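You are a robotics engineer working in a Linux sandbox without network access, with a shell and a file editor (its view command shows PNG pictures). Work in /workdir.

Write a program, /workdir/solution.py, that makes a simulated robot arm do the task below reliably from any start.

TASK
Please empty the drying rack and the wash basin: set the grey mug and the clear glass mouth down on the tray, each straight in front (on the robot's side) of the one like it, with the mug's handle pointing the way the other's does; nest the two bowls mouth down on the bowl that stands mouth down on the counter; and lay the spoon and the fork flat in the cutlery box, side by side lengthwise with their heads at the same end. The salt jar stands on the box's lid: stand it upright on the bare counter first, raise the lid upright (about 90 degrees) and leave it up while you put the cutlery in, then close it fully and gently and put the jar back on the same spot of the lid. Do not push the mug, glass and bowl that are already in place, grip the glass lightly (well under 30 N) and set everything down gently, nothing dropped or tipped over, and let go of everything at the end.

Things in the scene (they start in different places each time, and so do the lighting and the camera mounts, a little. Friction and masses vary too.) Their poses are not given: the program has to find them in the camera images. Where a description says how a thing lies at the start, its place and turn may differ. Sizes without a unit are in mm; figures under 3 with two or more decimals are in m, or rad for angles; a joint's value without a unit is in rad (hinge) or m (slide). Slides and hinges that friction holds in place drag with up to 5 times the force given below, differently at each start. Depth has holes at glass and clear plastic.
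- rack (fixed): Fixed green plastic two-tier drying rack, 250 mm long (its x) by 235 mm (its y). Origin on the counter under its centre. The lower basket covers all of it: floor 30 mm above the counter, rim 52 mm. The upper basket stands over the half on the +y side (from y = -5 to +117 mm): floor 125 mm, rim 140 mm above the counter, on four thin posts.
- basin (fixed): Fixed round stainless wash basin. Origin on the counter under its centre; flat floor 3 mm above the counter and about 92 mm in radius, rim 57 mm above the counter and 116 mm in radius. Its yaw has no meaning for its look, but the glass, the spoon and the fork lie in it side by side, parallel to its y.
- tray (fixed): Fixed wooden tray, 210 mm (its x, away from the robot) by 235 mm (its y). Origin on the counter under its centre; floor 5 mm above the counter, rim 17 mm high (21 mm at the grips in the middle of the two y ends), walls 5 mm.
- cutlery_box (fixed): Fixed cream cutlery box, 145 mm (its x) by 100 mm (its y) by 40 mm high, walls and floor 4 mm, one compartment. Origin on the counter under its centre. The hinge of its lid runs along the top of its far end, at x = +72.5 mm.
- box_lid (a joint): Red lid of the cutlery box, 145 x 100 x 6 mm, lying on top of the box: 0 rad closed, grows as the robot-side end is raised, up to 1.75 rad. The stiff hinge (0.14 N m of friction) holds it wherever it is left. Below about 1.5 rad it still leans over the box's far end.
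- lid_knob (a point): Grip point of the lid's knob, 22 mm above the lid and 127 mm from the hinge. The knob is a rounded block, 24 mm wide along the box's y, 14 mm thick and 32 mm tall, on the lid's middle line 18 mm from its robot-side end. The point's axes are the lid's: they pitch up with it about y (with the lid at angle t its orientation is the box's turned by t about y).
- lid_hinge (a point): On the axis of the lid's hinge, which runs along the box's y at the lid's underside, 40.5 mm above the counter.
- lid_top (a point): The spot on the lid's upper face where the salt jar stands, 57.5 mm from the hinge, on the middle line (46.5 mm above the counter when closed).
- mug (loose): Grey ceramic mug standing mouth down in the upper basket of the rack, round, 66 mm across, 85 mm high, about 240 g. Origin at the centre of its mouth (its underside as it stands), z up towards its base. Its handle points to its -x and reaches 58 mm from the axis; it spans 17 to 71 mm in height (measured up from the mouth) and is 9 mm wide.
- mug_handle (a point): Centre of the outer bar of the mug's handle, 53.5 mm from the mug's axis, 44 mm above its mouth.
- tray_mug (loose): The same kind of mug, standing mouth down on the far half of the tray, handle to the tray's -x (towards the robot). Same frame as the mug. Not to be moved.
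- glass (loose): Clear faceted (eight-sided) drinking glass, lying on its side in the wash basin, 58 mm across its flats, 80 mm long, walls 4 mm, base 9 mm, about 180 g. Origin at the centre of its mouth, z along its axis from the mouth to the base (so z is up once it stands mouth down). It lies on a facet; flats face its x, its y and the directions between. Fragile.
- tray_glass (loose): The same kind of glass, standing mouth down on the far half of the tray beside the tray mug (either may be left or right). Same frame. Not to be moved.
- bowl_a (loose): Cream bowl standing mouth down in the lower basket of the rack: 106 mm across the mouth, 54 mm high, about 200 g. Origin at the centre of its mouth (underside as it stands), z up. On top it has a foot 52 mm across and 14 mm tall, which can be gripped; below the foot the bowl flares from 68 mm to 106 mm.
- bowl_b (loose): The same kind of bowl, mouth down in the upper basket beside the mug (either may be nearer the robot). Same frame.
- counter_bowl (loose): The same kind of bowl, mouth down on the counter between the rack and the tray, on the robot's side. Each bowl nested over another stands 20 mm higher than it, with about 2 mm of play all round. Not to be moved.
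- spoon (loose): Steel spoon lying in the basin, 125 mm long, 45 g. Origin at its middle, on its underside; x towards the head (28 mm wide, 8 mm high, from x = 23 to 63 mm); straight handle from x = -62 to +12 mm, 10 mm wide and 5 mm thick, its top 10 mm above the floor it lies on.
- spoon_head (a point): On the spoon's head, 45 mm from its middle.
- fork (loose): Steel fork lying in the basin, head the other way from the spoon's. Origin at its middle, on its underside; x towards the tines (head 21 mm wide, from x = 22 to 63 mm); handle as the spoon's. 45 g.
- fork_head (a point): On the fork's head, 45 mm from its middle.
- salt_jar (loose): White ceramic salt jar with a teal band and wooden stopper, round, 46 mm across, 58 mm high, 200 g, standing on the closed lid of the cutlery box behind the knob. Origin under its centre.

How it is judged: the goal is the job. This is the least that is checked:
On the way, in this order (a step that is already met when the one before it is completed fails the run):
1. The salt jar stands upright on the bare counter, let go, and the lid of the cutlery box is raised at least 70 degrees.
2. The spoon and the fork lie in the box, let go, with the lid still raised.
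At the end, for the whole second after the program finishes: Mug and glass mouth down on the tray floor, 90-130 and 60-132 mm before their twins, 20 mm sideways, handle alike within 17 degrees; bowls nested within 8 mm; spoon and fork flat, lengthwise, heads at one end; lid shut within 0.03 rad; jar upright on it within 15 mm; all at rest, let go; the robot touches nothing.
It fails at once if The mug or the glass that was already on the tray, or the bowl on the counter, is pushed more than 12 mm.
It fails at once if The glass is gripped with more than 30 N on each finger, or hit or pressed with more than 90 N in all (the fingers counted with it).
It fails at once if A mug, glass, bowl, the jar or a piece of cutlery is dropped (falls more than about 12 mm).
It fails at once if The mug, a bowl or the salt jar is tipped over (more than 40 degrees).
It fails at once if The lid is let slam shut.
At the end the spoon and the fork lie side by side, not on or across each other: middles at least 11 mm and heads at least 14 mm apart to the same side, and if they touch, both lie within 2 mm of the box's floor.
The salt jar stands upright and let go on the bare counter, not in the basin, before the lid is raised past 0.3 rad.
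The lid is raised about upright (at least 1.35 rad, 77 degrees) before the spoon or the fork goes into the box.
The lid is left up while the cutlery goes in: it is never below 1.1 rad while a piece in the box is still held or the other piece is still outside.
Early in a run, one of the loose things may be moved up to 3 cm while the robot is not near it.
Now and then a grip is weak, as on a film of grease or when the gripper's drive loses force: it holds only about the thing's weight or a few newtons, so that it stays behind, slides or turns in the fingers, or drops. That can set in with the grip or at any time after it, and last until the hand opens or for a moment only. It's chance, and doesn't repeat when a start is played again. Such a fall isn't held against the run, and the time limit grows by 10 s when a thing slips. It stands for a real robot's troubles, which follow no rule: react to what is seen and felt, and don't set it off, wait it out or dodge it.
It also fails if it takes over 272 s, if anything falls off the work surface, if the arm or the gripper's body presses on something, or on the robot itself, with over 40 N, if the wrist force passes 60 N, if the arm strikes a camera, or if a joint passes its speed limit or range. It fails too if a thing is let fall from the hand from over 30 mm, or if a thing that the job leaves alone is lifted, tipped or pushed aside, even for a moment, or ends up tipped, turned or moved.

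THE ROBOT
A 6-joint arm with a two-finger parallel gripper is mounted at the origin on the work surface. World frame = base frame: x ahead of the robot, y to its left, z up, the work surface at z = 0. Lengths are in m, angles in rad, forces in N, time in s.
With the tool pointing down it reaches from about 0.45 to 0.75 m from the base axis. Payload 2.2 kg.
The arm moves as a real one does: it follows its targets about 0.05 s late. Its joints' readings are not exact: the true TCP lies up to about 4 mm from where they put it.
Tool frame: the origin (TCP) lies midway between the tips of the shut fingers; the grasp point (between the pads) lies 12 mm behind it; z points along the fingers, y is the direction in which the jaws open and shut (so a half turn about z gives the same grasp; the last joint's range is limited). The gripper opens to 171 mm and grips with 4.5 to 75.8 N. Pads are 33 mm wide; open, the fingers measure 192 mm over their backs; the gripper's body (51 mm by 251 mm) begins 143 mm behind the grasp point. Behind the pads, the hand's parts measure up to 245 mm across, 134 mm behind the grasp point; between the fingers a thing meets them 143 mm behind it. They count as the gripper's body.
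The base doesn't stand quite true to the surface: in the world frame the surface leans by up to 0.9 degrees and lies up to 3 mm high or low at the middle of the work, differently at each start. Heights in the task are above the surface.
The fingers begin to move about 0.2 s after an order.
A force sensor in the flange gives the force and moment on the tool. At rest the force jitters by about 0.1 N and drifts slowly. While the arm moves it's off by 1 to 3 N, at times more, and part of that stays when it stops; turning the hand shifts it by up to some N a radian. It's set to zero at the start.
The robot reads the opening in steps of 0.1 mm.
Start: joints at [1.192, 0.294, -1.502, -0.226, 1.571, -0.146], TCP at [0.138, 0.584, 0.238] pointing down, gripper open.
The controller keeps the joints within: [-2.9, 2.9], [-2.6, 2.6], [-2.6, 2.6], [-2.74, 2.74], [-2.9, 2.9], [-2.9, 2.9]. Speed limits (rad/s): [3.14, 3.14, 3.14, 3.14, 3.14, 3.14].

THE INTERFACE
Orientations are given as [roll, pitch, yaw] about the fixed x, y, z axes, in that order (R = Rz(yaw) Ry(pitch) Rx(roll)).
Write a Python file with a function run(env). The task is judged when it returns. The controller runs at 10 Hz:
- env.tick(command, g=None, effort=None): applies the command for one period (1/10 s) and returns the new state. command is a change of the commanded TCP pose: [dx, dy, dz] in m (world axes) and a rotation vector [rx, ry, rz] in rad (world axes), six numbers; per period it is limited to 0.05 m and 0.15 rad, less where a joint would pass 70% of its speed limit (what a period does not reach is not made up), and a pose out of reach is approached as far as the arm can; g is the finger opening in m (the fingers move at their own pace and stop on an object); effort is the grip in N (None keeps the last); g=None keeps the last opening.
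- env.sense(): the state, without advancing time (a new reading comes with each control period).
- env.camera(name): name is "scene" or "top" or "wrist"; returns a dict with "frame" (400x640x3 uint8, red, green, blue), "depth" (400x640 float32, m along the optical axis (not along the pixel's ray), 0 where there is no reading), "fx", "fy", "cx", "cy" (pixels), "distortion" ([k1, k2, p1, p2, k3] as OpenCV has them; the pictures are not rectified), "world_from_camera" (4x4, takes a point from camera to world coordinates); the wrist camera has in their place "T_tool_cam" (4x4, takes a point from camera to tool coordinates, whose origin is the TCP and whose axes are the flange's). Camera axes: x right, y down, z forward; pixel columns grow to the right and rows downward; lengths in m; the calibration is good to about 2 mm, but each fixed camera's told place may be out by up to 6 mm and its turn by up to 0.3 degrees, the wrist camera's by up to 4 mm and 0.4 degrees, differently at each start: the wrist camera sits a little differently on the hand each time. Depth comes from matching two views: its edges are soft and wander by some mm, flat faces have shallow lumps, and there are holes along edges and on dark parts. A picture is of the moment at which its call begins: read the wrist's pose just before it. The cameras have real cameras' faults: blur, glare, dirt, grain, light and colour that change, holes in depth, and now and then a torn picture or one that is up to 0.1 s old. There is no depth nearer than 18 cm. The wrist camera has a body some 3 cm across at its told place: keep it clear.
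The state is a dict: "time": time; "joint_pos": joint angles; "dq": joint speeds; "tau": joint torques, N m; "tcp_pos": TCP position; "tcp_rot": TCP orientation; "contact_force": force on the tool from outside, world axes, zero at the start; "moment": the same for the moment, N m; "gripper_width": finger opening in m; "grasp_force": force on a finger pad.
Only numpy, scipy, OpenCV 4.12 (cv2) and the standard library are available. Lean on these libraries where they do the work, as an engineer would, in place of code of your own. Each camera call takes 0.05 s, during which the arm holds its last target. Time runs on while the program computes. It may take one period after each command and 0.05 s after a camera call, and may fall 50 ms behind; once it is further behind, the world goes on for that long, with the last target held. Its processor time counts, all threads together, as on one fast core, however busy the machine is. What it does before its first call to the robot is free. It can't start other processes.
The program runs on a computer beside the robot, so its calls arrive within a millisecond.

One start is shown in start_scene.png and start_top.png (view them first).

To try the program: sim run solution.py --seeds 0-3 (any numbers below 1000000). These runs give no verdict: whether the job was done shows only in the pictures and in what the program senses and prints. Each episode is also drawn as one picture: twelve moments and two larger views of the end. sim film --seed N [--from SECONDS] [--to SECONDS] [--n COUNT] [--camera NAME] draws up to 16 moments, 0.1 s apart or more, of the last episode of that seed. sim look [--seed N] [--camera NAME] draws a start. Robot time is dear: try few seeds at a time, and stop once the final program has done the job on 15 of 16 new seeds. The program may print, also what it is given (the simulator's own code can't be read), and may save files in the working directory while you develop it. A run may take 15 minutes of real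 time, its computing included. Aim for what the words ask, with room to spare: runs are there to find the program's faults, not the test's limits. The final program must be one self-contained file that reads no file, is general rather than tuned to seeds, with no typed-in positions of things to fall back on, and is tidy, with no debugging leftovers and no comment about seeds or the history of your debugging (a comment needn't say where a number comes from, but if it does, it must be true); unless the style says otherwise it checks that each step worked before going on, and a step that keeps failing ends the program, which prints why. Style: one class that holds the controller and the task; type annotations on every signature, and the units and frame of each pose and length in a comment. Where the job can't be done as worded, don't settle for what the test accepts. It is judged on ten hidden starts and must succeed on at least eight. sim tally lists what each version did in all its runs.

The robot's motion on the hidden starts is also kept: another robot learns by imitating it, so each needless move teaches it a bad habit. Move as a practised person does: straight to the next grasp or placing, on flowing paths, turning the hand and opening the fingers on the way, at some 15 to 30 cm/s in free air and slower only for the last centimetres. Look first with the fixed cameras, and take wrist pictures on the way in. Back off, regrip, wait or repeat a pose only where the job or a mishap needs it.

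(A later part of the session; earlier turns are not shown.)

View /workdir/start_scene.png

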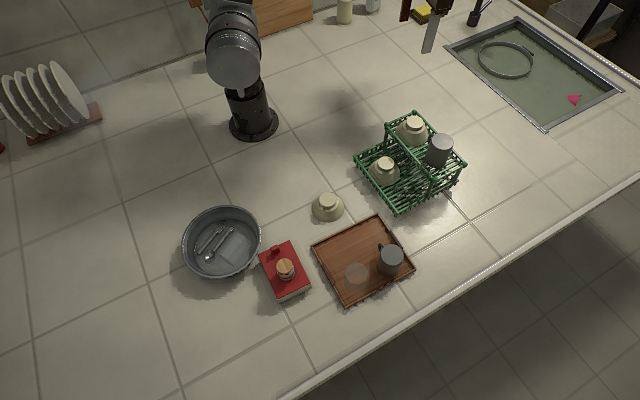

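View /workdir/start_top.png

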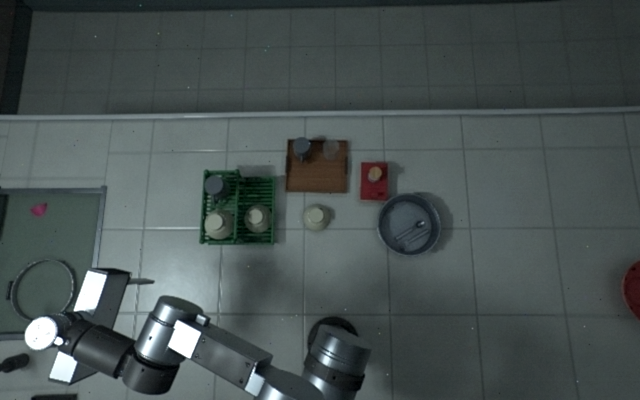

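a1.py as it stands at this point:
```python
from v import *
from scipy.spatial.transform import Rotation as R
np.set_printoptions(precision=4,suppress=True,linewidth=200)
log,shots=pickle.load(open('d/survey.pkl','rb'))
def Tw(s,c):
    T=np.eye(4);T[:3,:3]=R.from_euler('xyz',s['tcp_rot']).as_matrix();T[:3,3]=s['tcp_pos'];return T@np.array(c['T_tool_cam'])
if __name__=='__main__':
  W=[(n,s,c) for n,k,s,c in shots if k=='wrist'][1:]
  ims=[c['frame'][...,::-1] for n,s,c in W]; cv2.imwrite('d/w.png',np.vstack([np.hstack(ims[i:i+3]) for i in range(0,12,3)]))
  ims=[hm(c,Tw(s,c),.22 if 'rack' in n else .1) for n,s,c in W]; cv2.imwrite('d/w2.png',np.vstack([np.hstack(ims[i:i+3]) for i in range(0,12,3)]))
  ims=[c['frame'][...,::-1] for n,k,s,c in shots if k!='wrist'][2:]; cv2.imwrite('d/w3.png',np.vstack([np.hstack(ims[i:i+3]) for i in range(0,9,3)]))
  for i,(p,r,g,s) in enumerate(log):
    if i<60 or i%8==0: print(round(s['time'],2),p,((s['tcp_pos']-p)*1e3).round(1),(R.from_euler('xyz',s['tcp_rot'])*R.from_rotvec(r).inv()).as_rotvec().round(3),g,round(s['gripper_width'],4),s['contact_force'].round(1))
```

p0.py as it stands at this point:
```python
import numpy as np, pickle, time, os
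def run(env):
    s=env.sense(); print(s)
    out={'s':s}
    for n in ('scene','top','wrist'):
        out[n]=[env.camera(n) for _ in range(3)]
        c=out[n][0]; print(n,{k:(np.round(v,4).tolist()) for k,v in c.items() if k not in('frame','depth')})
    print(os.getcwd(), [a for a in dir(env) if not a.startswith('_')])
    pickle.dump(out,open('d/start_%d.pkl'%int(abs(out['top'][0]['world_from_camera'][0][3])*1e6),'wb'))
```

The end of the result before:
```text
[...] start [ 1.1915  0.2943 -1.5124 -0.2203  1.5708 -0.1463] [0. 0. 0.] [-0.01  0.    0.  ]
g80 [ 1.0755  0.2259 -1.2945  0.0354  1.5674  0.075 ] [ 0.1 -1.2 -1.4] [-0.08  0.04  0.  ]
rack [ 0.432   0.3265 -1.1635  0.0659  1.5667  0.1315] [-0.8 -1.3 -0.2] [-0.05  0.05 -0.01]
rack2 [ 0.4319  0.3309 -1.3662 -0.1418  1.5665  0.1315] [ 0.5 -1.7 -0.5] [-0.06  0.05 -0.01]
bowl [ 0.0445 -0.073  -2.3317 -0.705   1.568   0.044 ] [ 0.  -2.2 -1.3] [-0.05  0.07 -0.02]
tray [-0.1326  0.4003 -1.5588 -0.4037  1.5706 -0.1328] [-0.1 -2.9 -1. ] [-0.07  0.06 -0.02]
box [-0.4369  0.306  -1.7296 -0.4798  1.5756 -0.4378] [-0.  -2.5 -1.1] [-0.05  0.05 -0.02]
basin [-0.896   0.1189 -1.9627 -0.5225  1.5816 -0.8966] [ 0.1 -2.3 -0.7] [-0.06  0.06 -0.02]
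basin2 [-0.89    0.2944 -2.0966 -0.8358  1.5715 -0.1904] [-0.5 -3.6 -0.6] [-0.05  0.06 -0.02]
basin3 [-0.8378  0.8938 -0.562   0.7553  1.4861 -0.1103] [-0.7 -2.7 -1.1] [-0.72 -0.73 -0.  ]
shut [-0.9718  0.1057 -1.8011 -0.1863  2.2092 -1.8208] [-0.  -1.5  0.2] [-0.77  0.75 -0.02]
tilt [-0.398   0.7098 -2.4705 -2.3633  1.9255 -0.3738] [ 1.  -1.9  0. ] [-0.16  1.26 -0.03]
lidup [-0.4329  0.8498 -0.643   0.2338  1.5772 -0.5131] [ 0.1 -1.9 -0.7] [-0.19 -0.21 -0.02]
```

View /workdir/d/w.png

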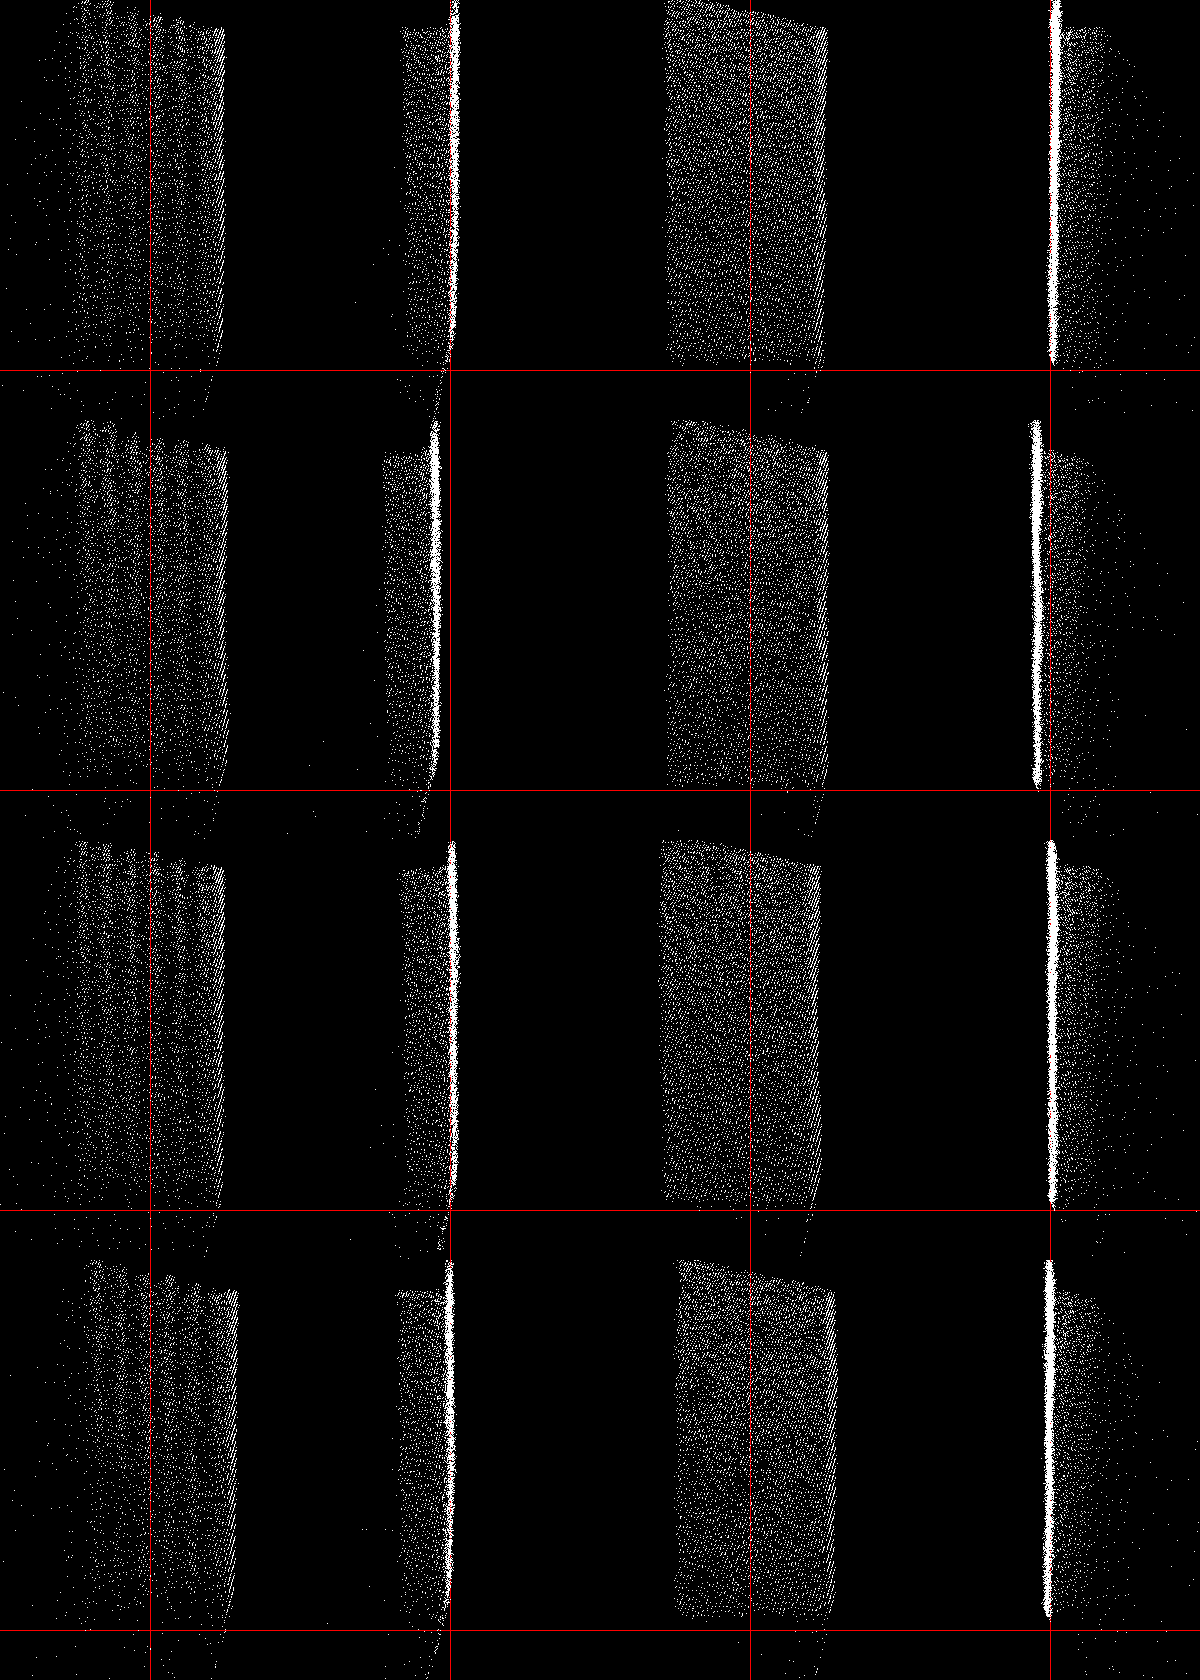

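```bash
cd /workdir; cat > a3.py <<'E'
from a1 import *
AX=np.array([[0,0,1],[0,1,0],[0,-1,0],[0,1,0],[0,0,1],[0,-1,0.]])
OFF=np.array([[0,0,0],[0,0,.31922],[0,0,.31466],[0,.08744,.28718],[0,0,.22244],[0,0,0]])
def frames(q):
    T=np.eye(4);o=[]
    for a,f,x in zip(AX,OFF,q):
        M=np.eye(4);M[:3,3]=f;M[:3,:3]=R.from_rotvec(a*x).as_matrix();T=T@M;o.append(T)
    return o
rows=[]
for name in ('basin3','shut','tilt','lidup','start'):
    im=np.zeros((400,1800,3),np.uint8)
    for n,k,s,c in shots:
        if k=='wrist' or n!=name: continue
        p=cloud(c);m=(c['depth']>0)&(p[...,2]>.03)&(np.hypot(p[...,0],p[...,1])<1)
        m&=cv2.morphologyEx(c['depth'],cv2.MORPH_GRADIENT,np.ones((3,3)))<.03
        p=p[m];F=frames(s['joint_pos']);col=(0,255,255) if k=='top' else (255,255,0)
        a=(p-F[0][:3,3])@F[0][:3,:3];b=(p-F[5][:3,3])@F[5][:3,:3];b=b[(abs(b[:,0])<.15)&(abs(b[:,2])<.15)&(b[:,1]>-.33)&(b[:,1]<.1)]
        a=a[(abs(a[:,1])<.25)&(a[:,0]>-.15)&((a[:,2]>.15)|(a[:,0]<.1))]
        for u,v in((a[:,0]*500+80,399-a[:,2]*500),(a[:,0]*500+650,200-a[:,1]*500),(b[:,0]*1e3+1350,75-b[:,1]*1e3),(b[:,2]*1e3+1650,75-b[:,1]*1e3)):
            ok=(u>0)&(u<1799)&(v>0)&(v<399);im[v[ok].astype(int),u[ok].astype(int)]=col
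        for f in F:
            a=(f[:3,3])@F[0][:3,:3];cv2.circle(im,(int(a[0]*500+80),int(399-a[2]*500)),3,(0,0,255),-1);cv2.circle(im,(int(a[0]*500+650),int(200-a[1]*500)),3,(0,0,255),-1)
    im[::50]|=60;im[:,::50]|=60;rows.append(im)
cv2.imwrite('d/w.png',np.vstack(rows))
E
python3 a3.py
```

View /workdir/d/w.png

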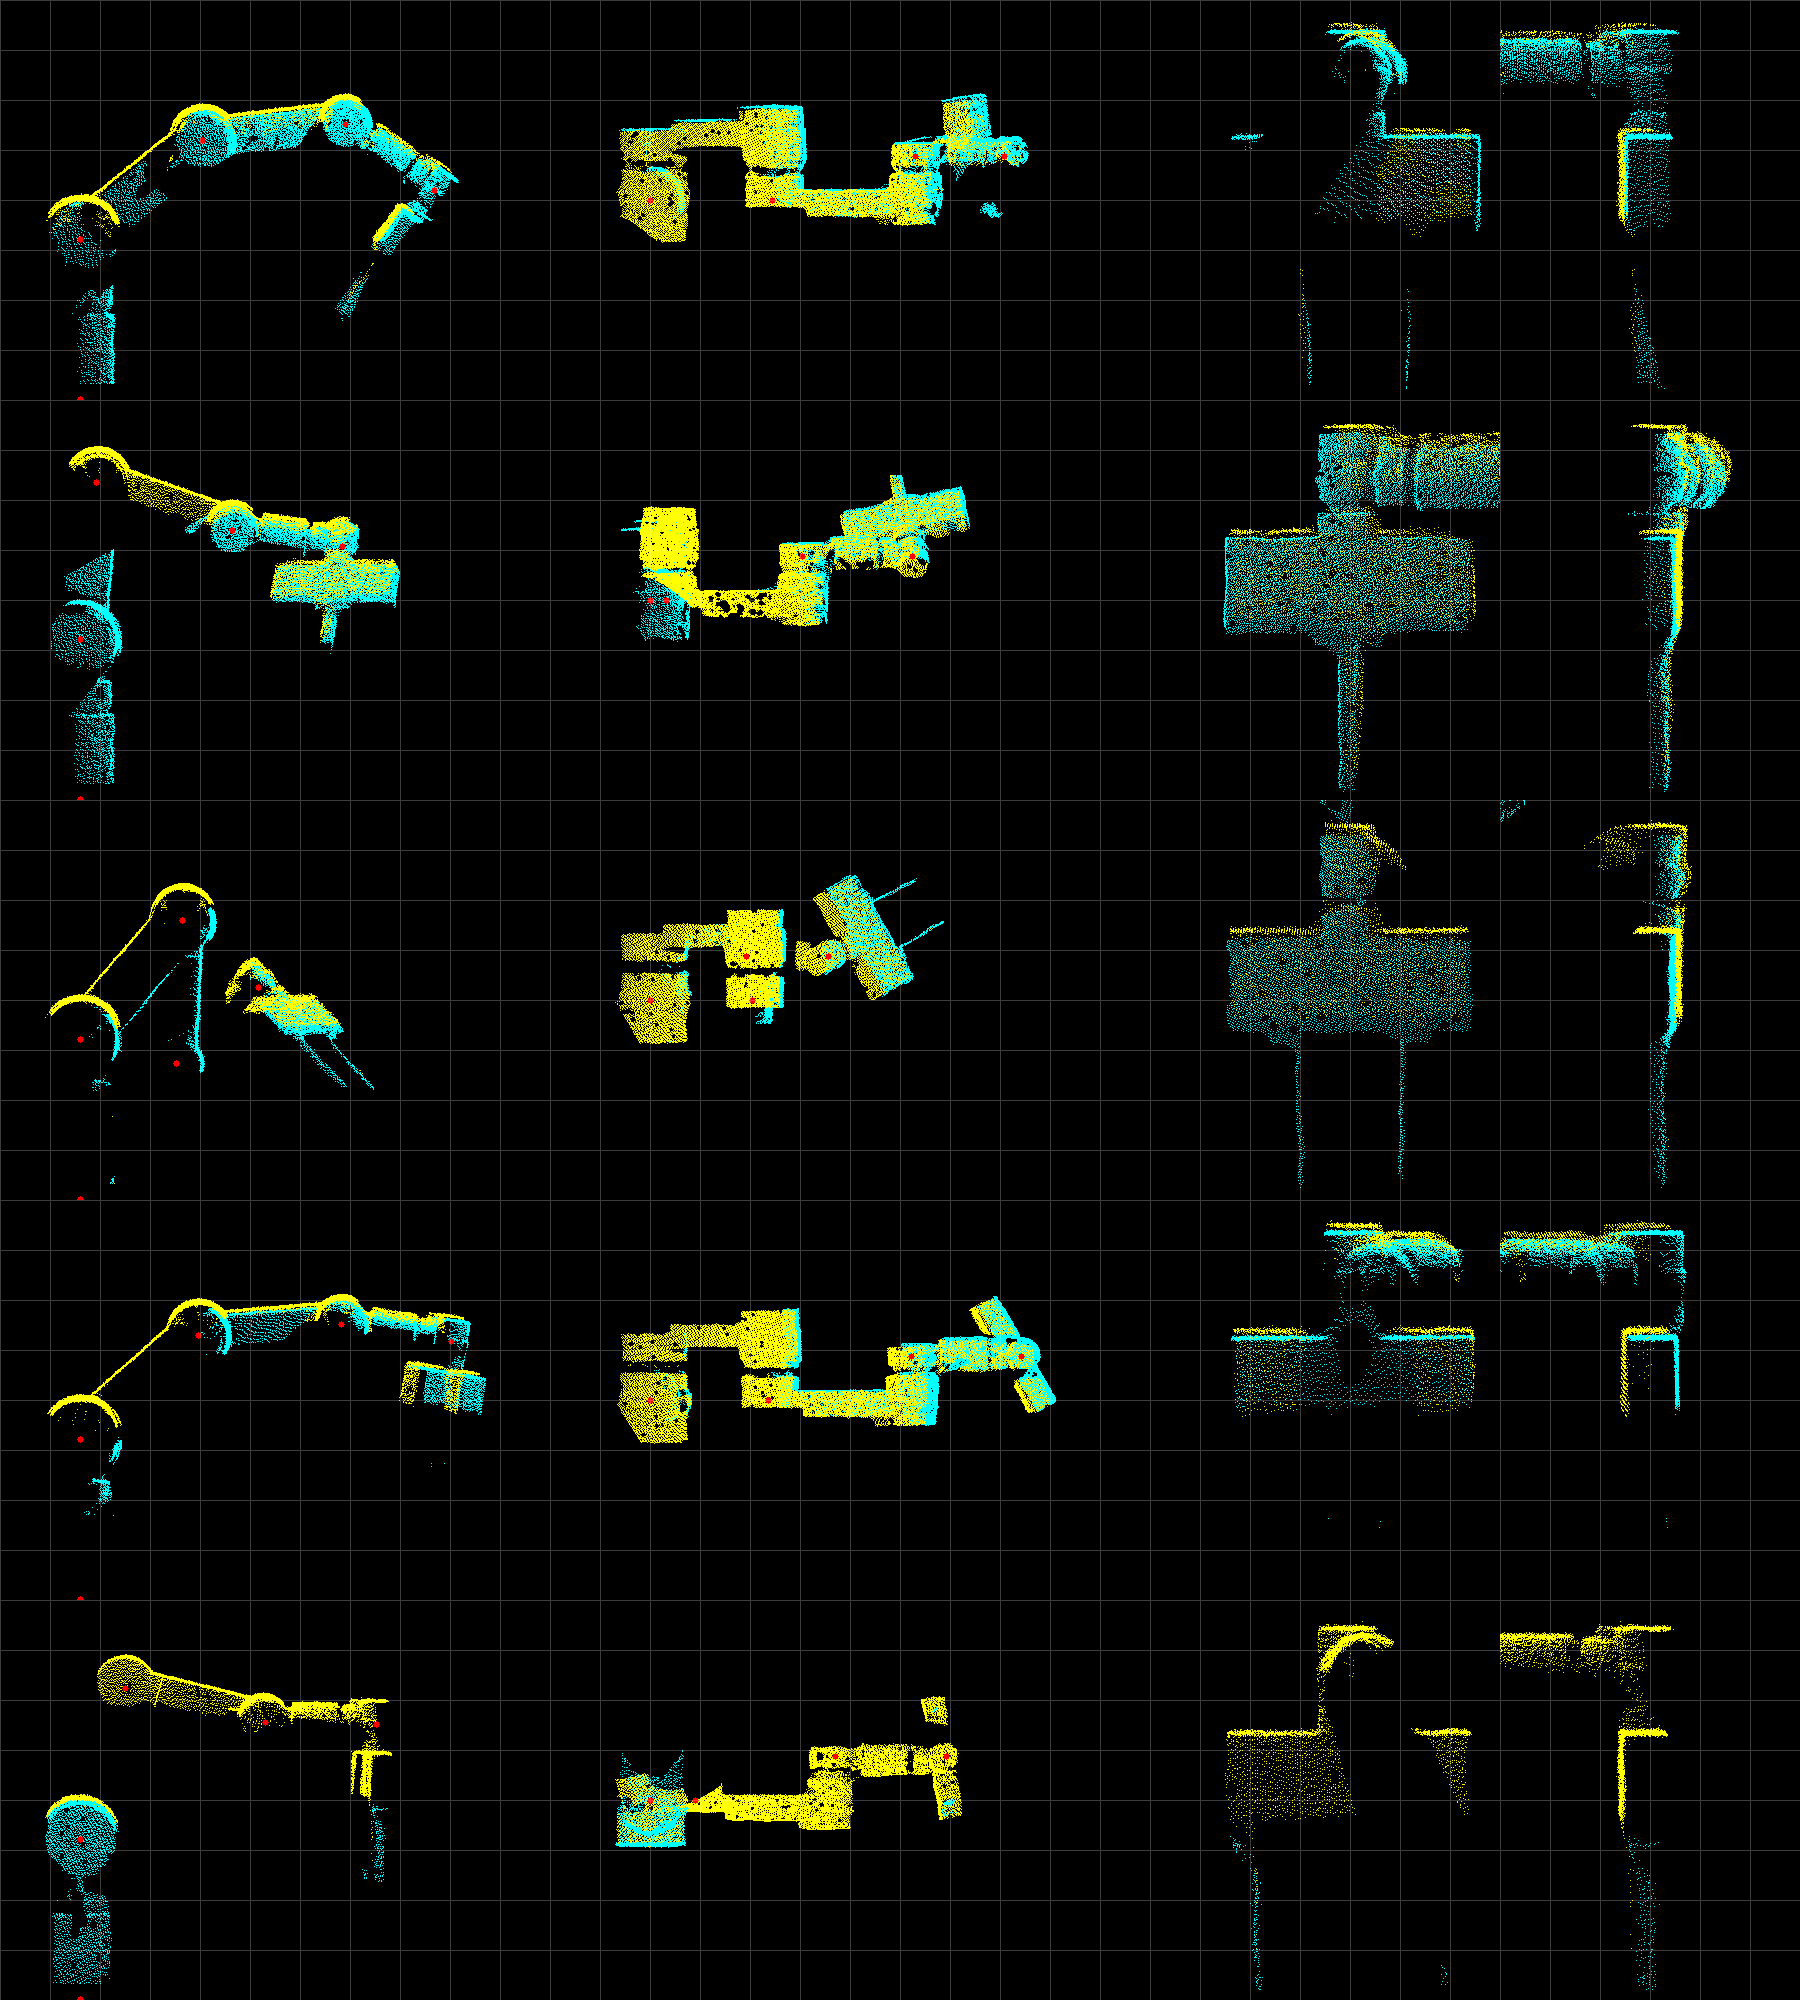

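```bash
cd /workdir; cat > a4.py <<'E'
from a1 import *
q0=None
for i,(p,r,g,s) in enumerate(log):
    q=s['joint_pos']
    if 16.3<s['time']<18.2 or s['time']>24.2: print(round(s['time'],2),((s['tcp_pos']-p)*1e3).round(1),(R.from_euler('xyz',s['tcp_rot'])*R.from_rotvec(r).inv()).as_rotvec().round(3),q.round(2),(q-q0).round(2))
    q0=q
from scipy.interpolate import griddata
ims=[]
for n,k,s,c in shots:
    if k=='wrist' and n in('basin','basin3'):
        T=Tw(s,c);p=cloud(c,T)[c['depth']>0];p=p[np.hypot(p[:,0]-.39,p[:,1]+.35)<.16]
        x,y=np.meshgrid(np.arange(.51,.27,-.0004),np.arange(-.23,-.47,-.0004),indexing='ij')
        z=griddata(p[:,:2],p[:,2],(x,y));z0=np.nanmedian(z[200:400,200:400]);print(z0)
        ims.append(np.hstack([cv2.applyColorMap(np.nan_to_num((z-z0+.002)/.014*255).clip(0,255).astype(np.uint8),20),cv2.remap(c['frame'][...,::-1].copy(),proj(c,np.dstack([x,y,x*0+z0+.007]),T),None,2)]))
    if k=='wrist' and n in('bowl','box','tray'):
        p=cloud(c,Tw(s,c))[c['depth']>.28];g={'bowl':(.42,.1),'box':(.57,-.17),'tray':(.67,.075)}[n];p=p[np.hypot(*(p[:,:2]-g).T)<.075]
        zt=np.percentile(p[:,2],96);t=p[p[:,2]>zt-.004];ce=t.mean(0);r=np.hypot(*(p[:,:2]-ce[:2]).T)*1e3
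        print(n,ce,[(a,round(float(np.median(p[(r>=a-1)&(r<a+1),2])-ce[2])*1e3,1)) for a in range(2,64,2) if ((r>=a-1)&(r<a+1)).any()])
cv2.imwrite('d/w.png',np.vstack(ims))
E
python3 a4.py
cat > p0.py <<'E'
import numpy as np, pickle
def run(env):
    out={'s':env.sense()}
    for n in ('scene','top','wrist'): out[n]=[env.camera(n) for _ in range(2)]
    k=int(abs(out['top'][0]['world_from_camera'][0][3])*1e6); print('KEY',k)
    pickle.dump(out,open('d/start_%d.pkl'%k,'wb'))
E
sim run p0.py --seeds 6-19 | awk '/^seed/{s=$2+0} /KEY/{print "mv d/start_"$2".pkl d/s"s".pkl"}' | sh; ls d; df -h . | tail -1
```

View /workdir/d/w.png

```text
16.4 [0.5 6.6 3.6] [-0.014 -0.014 -0.   ] [-0.89  0.29 -2.09 -0.81  1.57 -0.19] [ 0.    0.    0.01  0.02 -0.    0.  ]
16.5 [-0.8  7.9  0.7] [-0.021 -0.023 -0.001] [-0.89  0.3  -2.03 -0.72  1.56 -0.19] [ 0.    0.    0.05  0.09 -0.01  0.  ]
16.6 [0.4 6.7 1.3] [-0.032 -0.036 -0.   ] [-0.88  0.31 -1.92 -0.57  1.55 -0.18] [ 0.01  0.01  0.11  0.16 -0.01  0.01]
16.7 [1.4 5.7 1.9] [-0.041 -0.046 -0.   ] [-0.87  0.34 -1.77 -0.36  1.54 -0.17] [ 0.01  0.04  0.16  0.2  -0.01  0.01]
16.8 [2.3 4.6 1.8] [-0.049 -0.055  0.   ] [-0.86  0.41 -1.57 -0.14  1.52 -0.16] [ 0.01  0.07  0.19  0.22 -0.01  0.01]
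16.9 [2.5 4.4 0.1] [-0.054 -0.062  0.   ] [-0.85  0.5  -1.36  0.08  1.51 -0.14] [ 0.01  0.09  0.21  0.22 -0.01  0.01]
17.0 [ 2.9  3.9 -1.4] [-0.057 -0.066  0.   ] [-0.85  0.61 -1.14  0.29  1.5  -0.13] [ 0.01  0.11  0.22  0.21 -0.01  0.01]
17.1 [ 2.9  3.8 -2.4] [-0.055 -0.064  0.   ] [-0.84  0.72 -0.92  0.48  1.5  -0.12] [ 0.    0.11  0.22  0.19 -0.01  0.01]
17.2 [ 3.   3.5 -2.6] [-0.048 -0.055  0.   ] [-0.84  0.82 -0.72  0.64  1.49 -0.12] [ 0.    0.1   0.2   0.16 -0.01  0.01]
17.3 [ 3.   3.4 -3.4] [-0.036 -0.043 -0.   ] [-0.84  0.89 -0.59  0.73  1.49 -0.11] [ 0.    0.07  0.13  0.09 -0.    0.  ]
17.4 [ 2.4  4.1 -3.3] [-0.03  -0.035  0.   ] [-0.84  0.91 -0.56  0.75  1.49 -0.11] [ 0.    0.02  0.03  0.02 -0.    0.  ]
17.5 [ 2.1  4.9 -0.2] [-0.032 -0.037  0.001] [-0.84  0.9  -0.56  0.76  1.49 -0.11] [ 0.   -0.01 -0.01  0.   -0.   -0.  ]
17.6 [2.8 4.2 2.4] [-0.036 -0.041  0.001] [-0.84  0.89 -0.56  0.75  1.49 -0.11] [ 0. -0.  0. -0. -0. -0.]
17.7 [2.6 4.5 2.1] [-0.035 -0.04   0.001] [-0.84  0.89 -0.56  0.76  1.49 -0.11] [ 0.  0. -0.  0. -0. -0.]
17.8 [2.9 4.2 2.7] [-0.037 -0.041  0.001] [-0.84  0.89 -0.56  0.76  1.49 -0.11] [ 0. -0.  0.  0. -0.  0.]
18.05 [2.5 3.9 2.6] [-0.036 -0.038 -0.001] [-0.84  0.89 -0.57  0.75  1.49 -0.11] [ 0. -0. -0. -0. -0. -0.]
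18.15 [2.1 3.3 1.6] [-0.036 -0.033 -0.005] [-0.84  0.88 -0.59  0.74  1.49 -0.12] [ 0.   -0.01 -0.02 -0.02  0.   -0.01]
24.25 [-17.4  -6.2   0.2] [ 0.047 -0.166  0.101] [-0.43  0.31 -1.97 -1.    1.78 -0.49] [-0.    0.01  0.15  0.22 -0.03 -0.01]
24.35 [-17.9  -2.9   0.1] [ 0.057 -0.187  0.096] [-0.43  0.35 -1.79 -0.78  1.75 -0.51] [-0.    0.04  0.17  0.22 -0.04 -0.01]
24.45 [-18.2  -1.2  -0.7] [ 0.067 -0.196  0.089] [-0.43  0.42 -1.6  -0.56  1.71 -0.51] [-0.    0.07  0.2   0.22 -0.04 -0.01]
24.55 [-17.8  -1.4  -1.2] [ 0.075 -0.197  0.082] [-0.43  0.5  -1.38 -0.35  1.67 -0.52] [-0.    0.09  0.22  0.21 -0.04 -0.  ]
24.65 [-17.3  -2.3  -2.2] [ 0.083 -0.191  0.076] [-0.43  0.61 -1.16 -0.16  1.64 -0.52] [-0.    0.1   0.22  0.2  -0.03 -0.  ]
24.75 [-16.8  -3.9  -3.7] [ 0.088 -0.181  0.072] [-0.43  0.71 -0.95  0.01  1.61 -0.52] [-0.    0.1   0.21  0.17 -0.03  0.  ]
24.85 [-16.1  -5.8  -5.3] [ 0.092 -0.17   0.068] [-0.43  0.8  -0.77  0.15  1.59 -0.51] [-0.    0.09  0.18  0.13 -0.02  0.  ]
24.95 [-15.3  -7.8  -7.1] [ 0.094 -0.158  0.066] [-0.43  0.85 -0.67  0.22  1.58 -0.51] [-0.    0.05  0.1   0.07 -0.01  0.  ]
25.05 [-15.4  -8.3  -7.4] [ 0.095 -0.152  0.066] [-0.43  0.86 -0.65  0.24  1.58 -0.51] [ 0.    0.01  0.02  0.02 -0.    0.  ]
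25.15 [-15.2  -8.4  -3.6] [ 0.092 -0.156  0.067] [-0.43  0.85 -0.65  0.23  1.58 -0.51] [ 0.   -0.01 -0.   -0.   -0.    0.  ]
25.25 [-14.   -9.2  -0.1] [ 0.089 -0.162  0.067] [-0.43  0.85 -0.65  0.23  1.58 -0.51] [-0. -0.  0. -0. -0.  0.]
25.35 [-13.8  -9.3   0.2] [ 0.089 -0.162  0.067] [-0.43  0.85 -0.64  0.23  1.58 -0.51] [ 0.  0.  0.  0. -0.  0.]
25.45 [-13.3  -9.6   1. ] [ 0.088 -0.164  0.067] [-0.43  0.85 -0.64  0.23  1.58 -0.51] [-0. -0.  0. -0. -0.  0.]
bowl [0.4169 0.1017 0.0531] [(2, 0.1), (4, 0.3), (6, 0.1), (8, 0.1), (10, 0.1), (12, -0.0), (14, 0.0), (16, 0.1), (18, 0.1), (20, -0.0), (22, -0.4), (24, -1.0), (26, -6.3), (28, -14.4), (30, -15.5), (32, -17.0), (34, -19.2), (36, -22.7), (38, -26.4), (40, -30.6), (42, -34.9), (44, -38.3), (46, -42.0), (48, -46.7), (50, -51.2), (52, -52.5), (54, -53.2), (56, -53.4), (58, -53.8), (60, -53.9), (62, -53.7)]
tray [0.6691 0.071  0.0928] [(2, 0.5), (4, 0.3), (6, 0.2), (8, -0.0), (10, -0.0), (12, 0.1), (14, 0.1), (16, 0.0), (18, 0.0), (20, -0.1), (22, -0.0), (24, 0.0), (26, 0.0), (28, -0.1), (30, -1.0), (32, -21.1), (34, -83.7), (36, -84.6), (38, -84.9), (40, -84.8), (42, -84.8), (44, -84.9), (46, -84.9), (48, -84.7), (50, -84.6), (52, -84.5), (54, -84.8), (56, -85.2), (58, -84.8), (60, -85.1), (62, -85.4)]
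box [ 0.5696 -0.1728  0.1047] [(2, 0.1), (4, 0.2), (6, 0.0), (8, -0.0), (10, -0.0), (12, -0.0), (14, 0.2), (16, 0.0), (18, 0.1), (20, -1.7), (22, -27.4), (24, -57.3), (26, -57.7), (28, -57.6), (30, -57.7), (32, -57.6), (34, -57.6), (36, -57.5), (38, -57.7), (40, -57.7), (42, -57.8), (44, -57.9), (46, -57.9), (48, -57.9), (50, -57.9), (52, -57.9), (54, -58.0), (56, -58.2), (58, -58.5), (60, -58.7), (62, -58.7)]
0.00030931864716945013
0.007973895323590982
o0.png
o1.png
o2.png
s0.pkl
s1.pkl
s10.pkl
s11.pkl
s12.pkl
s13.pkl
s14.pkl
s15.pkl
s16.pkl
s17.pkl
s18.pkl
s19.pkl
s2.pkl
s3.pkl
s4.pkl
s5.pkl
s6.pkl
s7.pkl
s8.pkl
s9.pkl
survey.pkl
w.png
w2.png
w3.png
/dev/vda        252G  2.4G   79G   3% /
```

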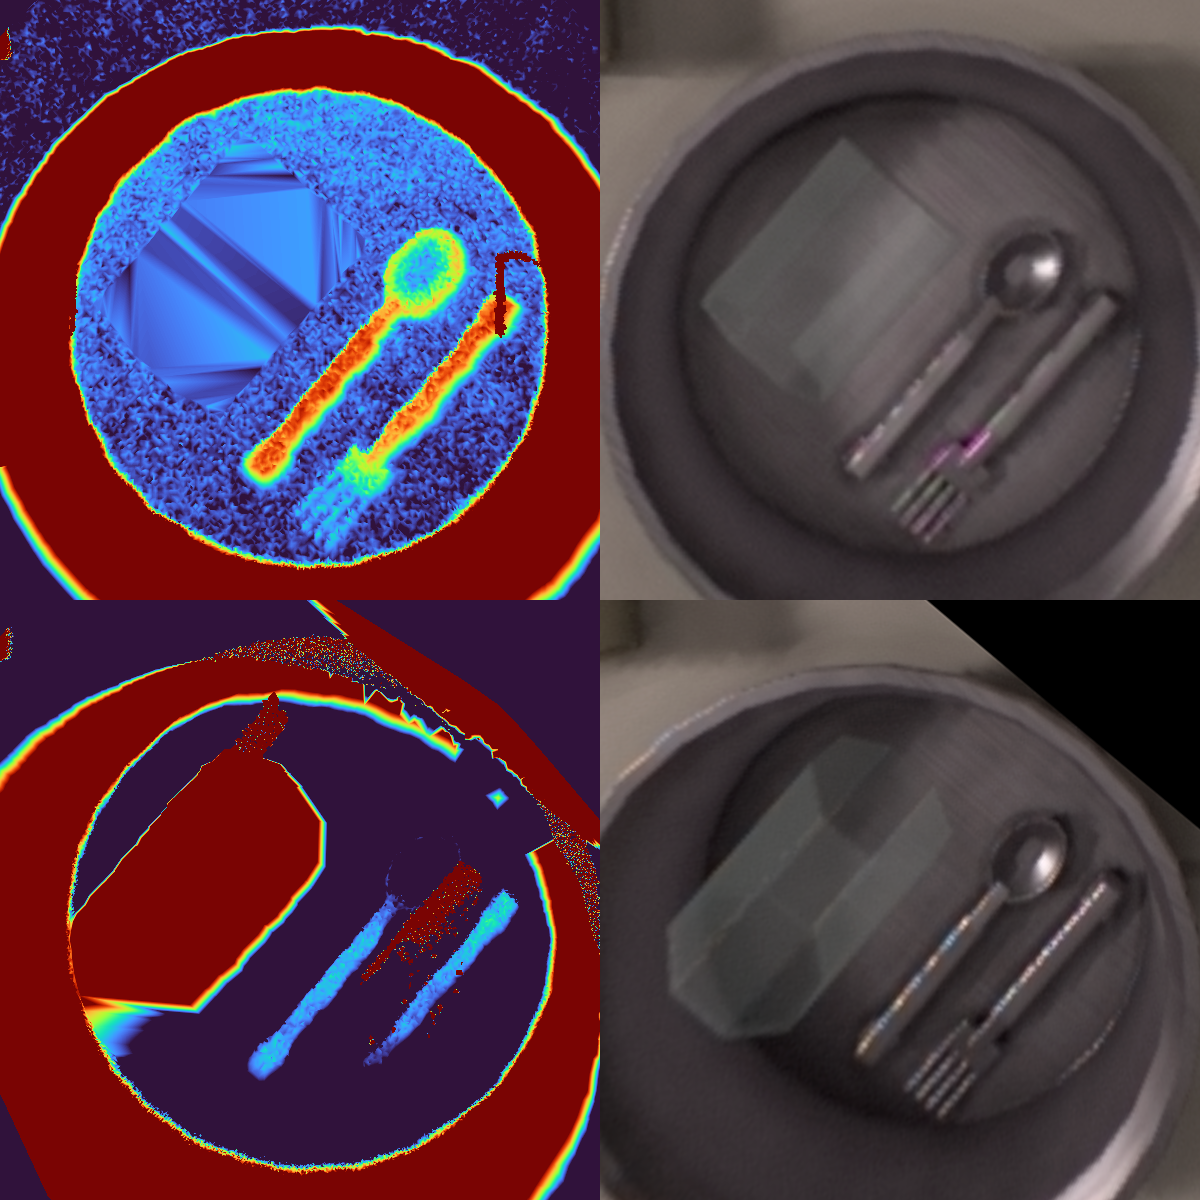

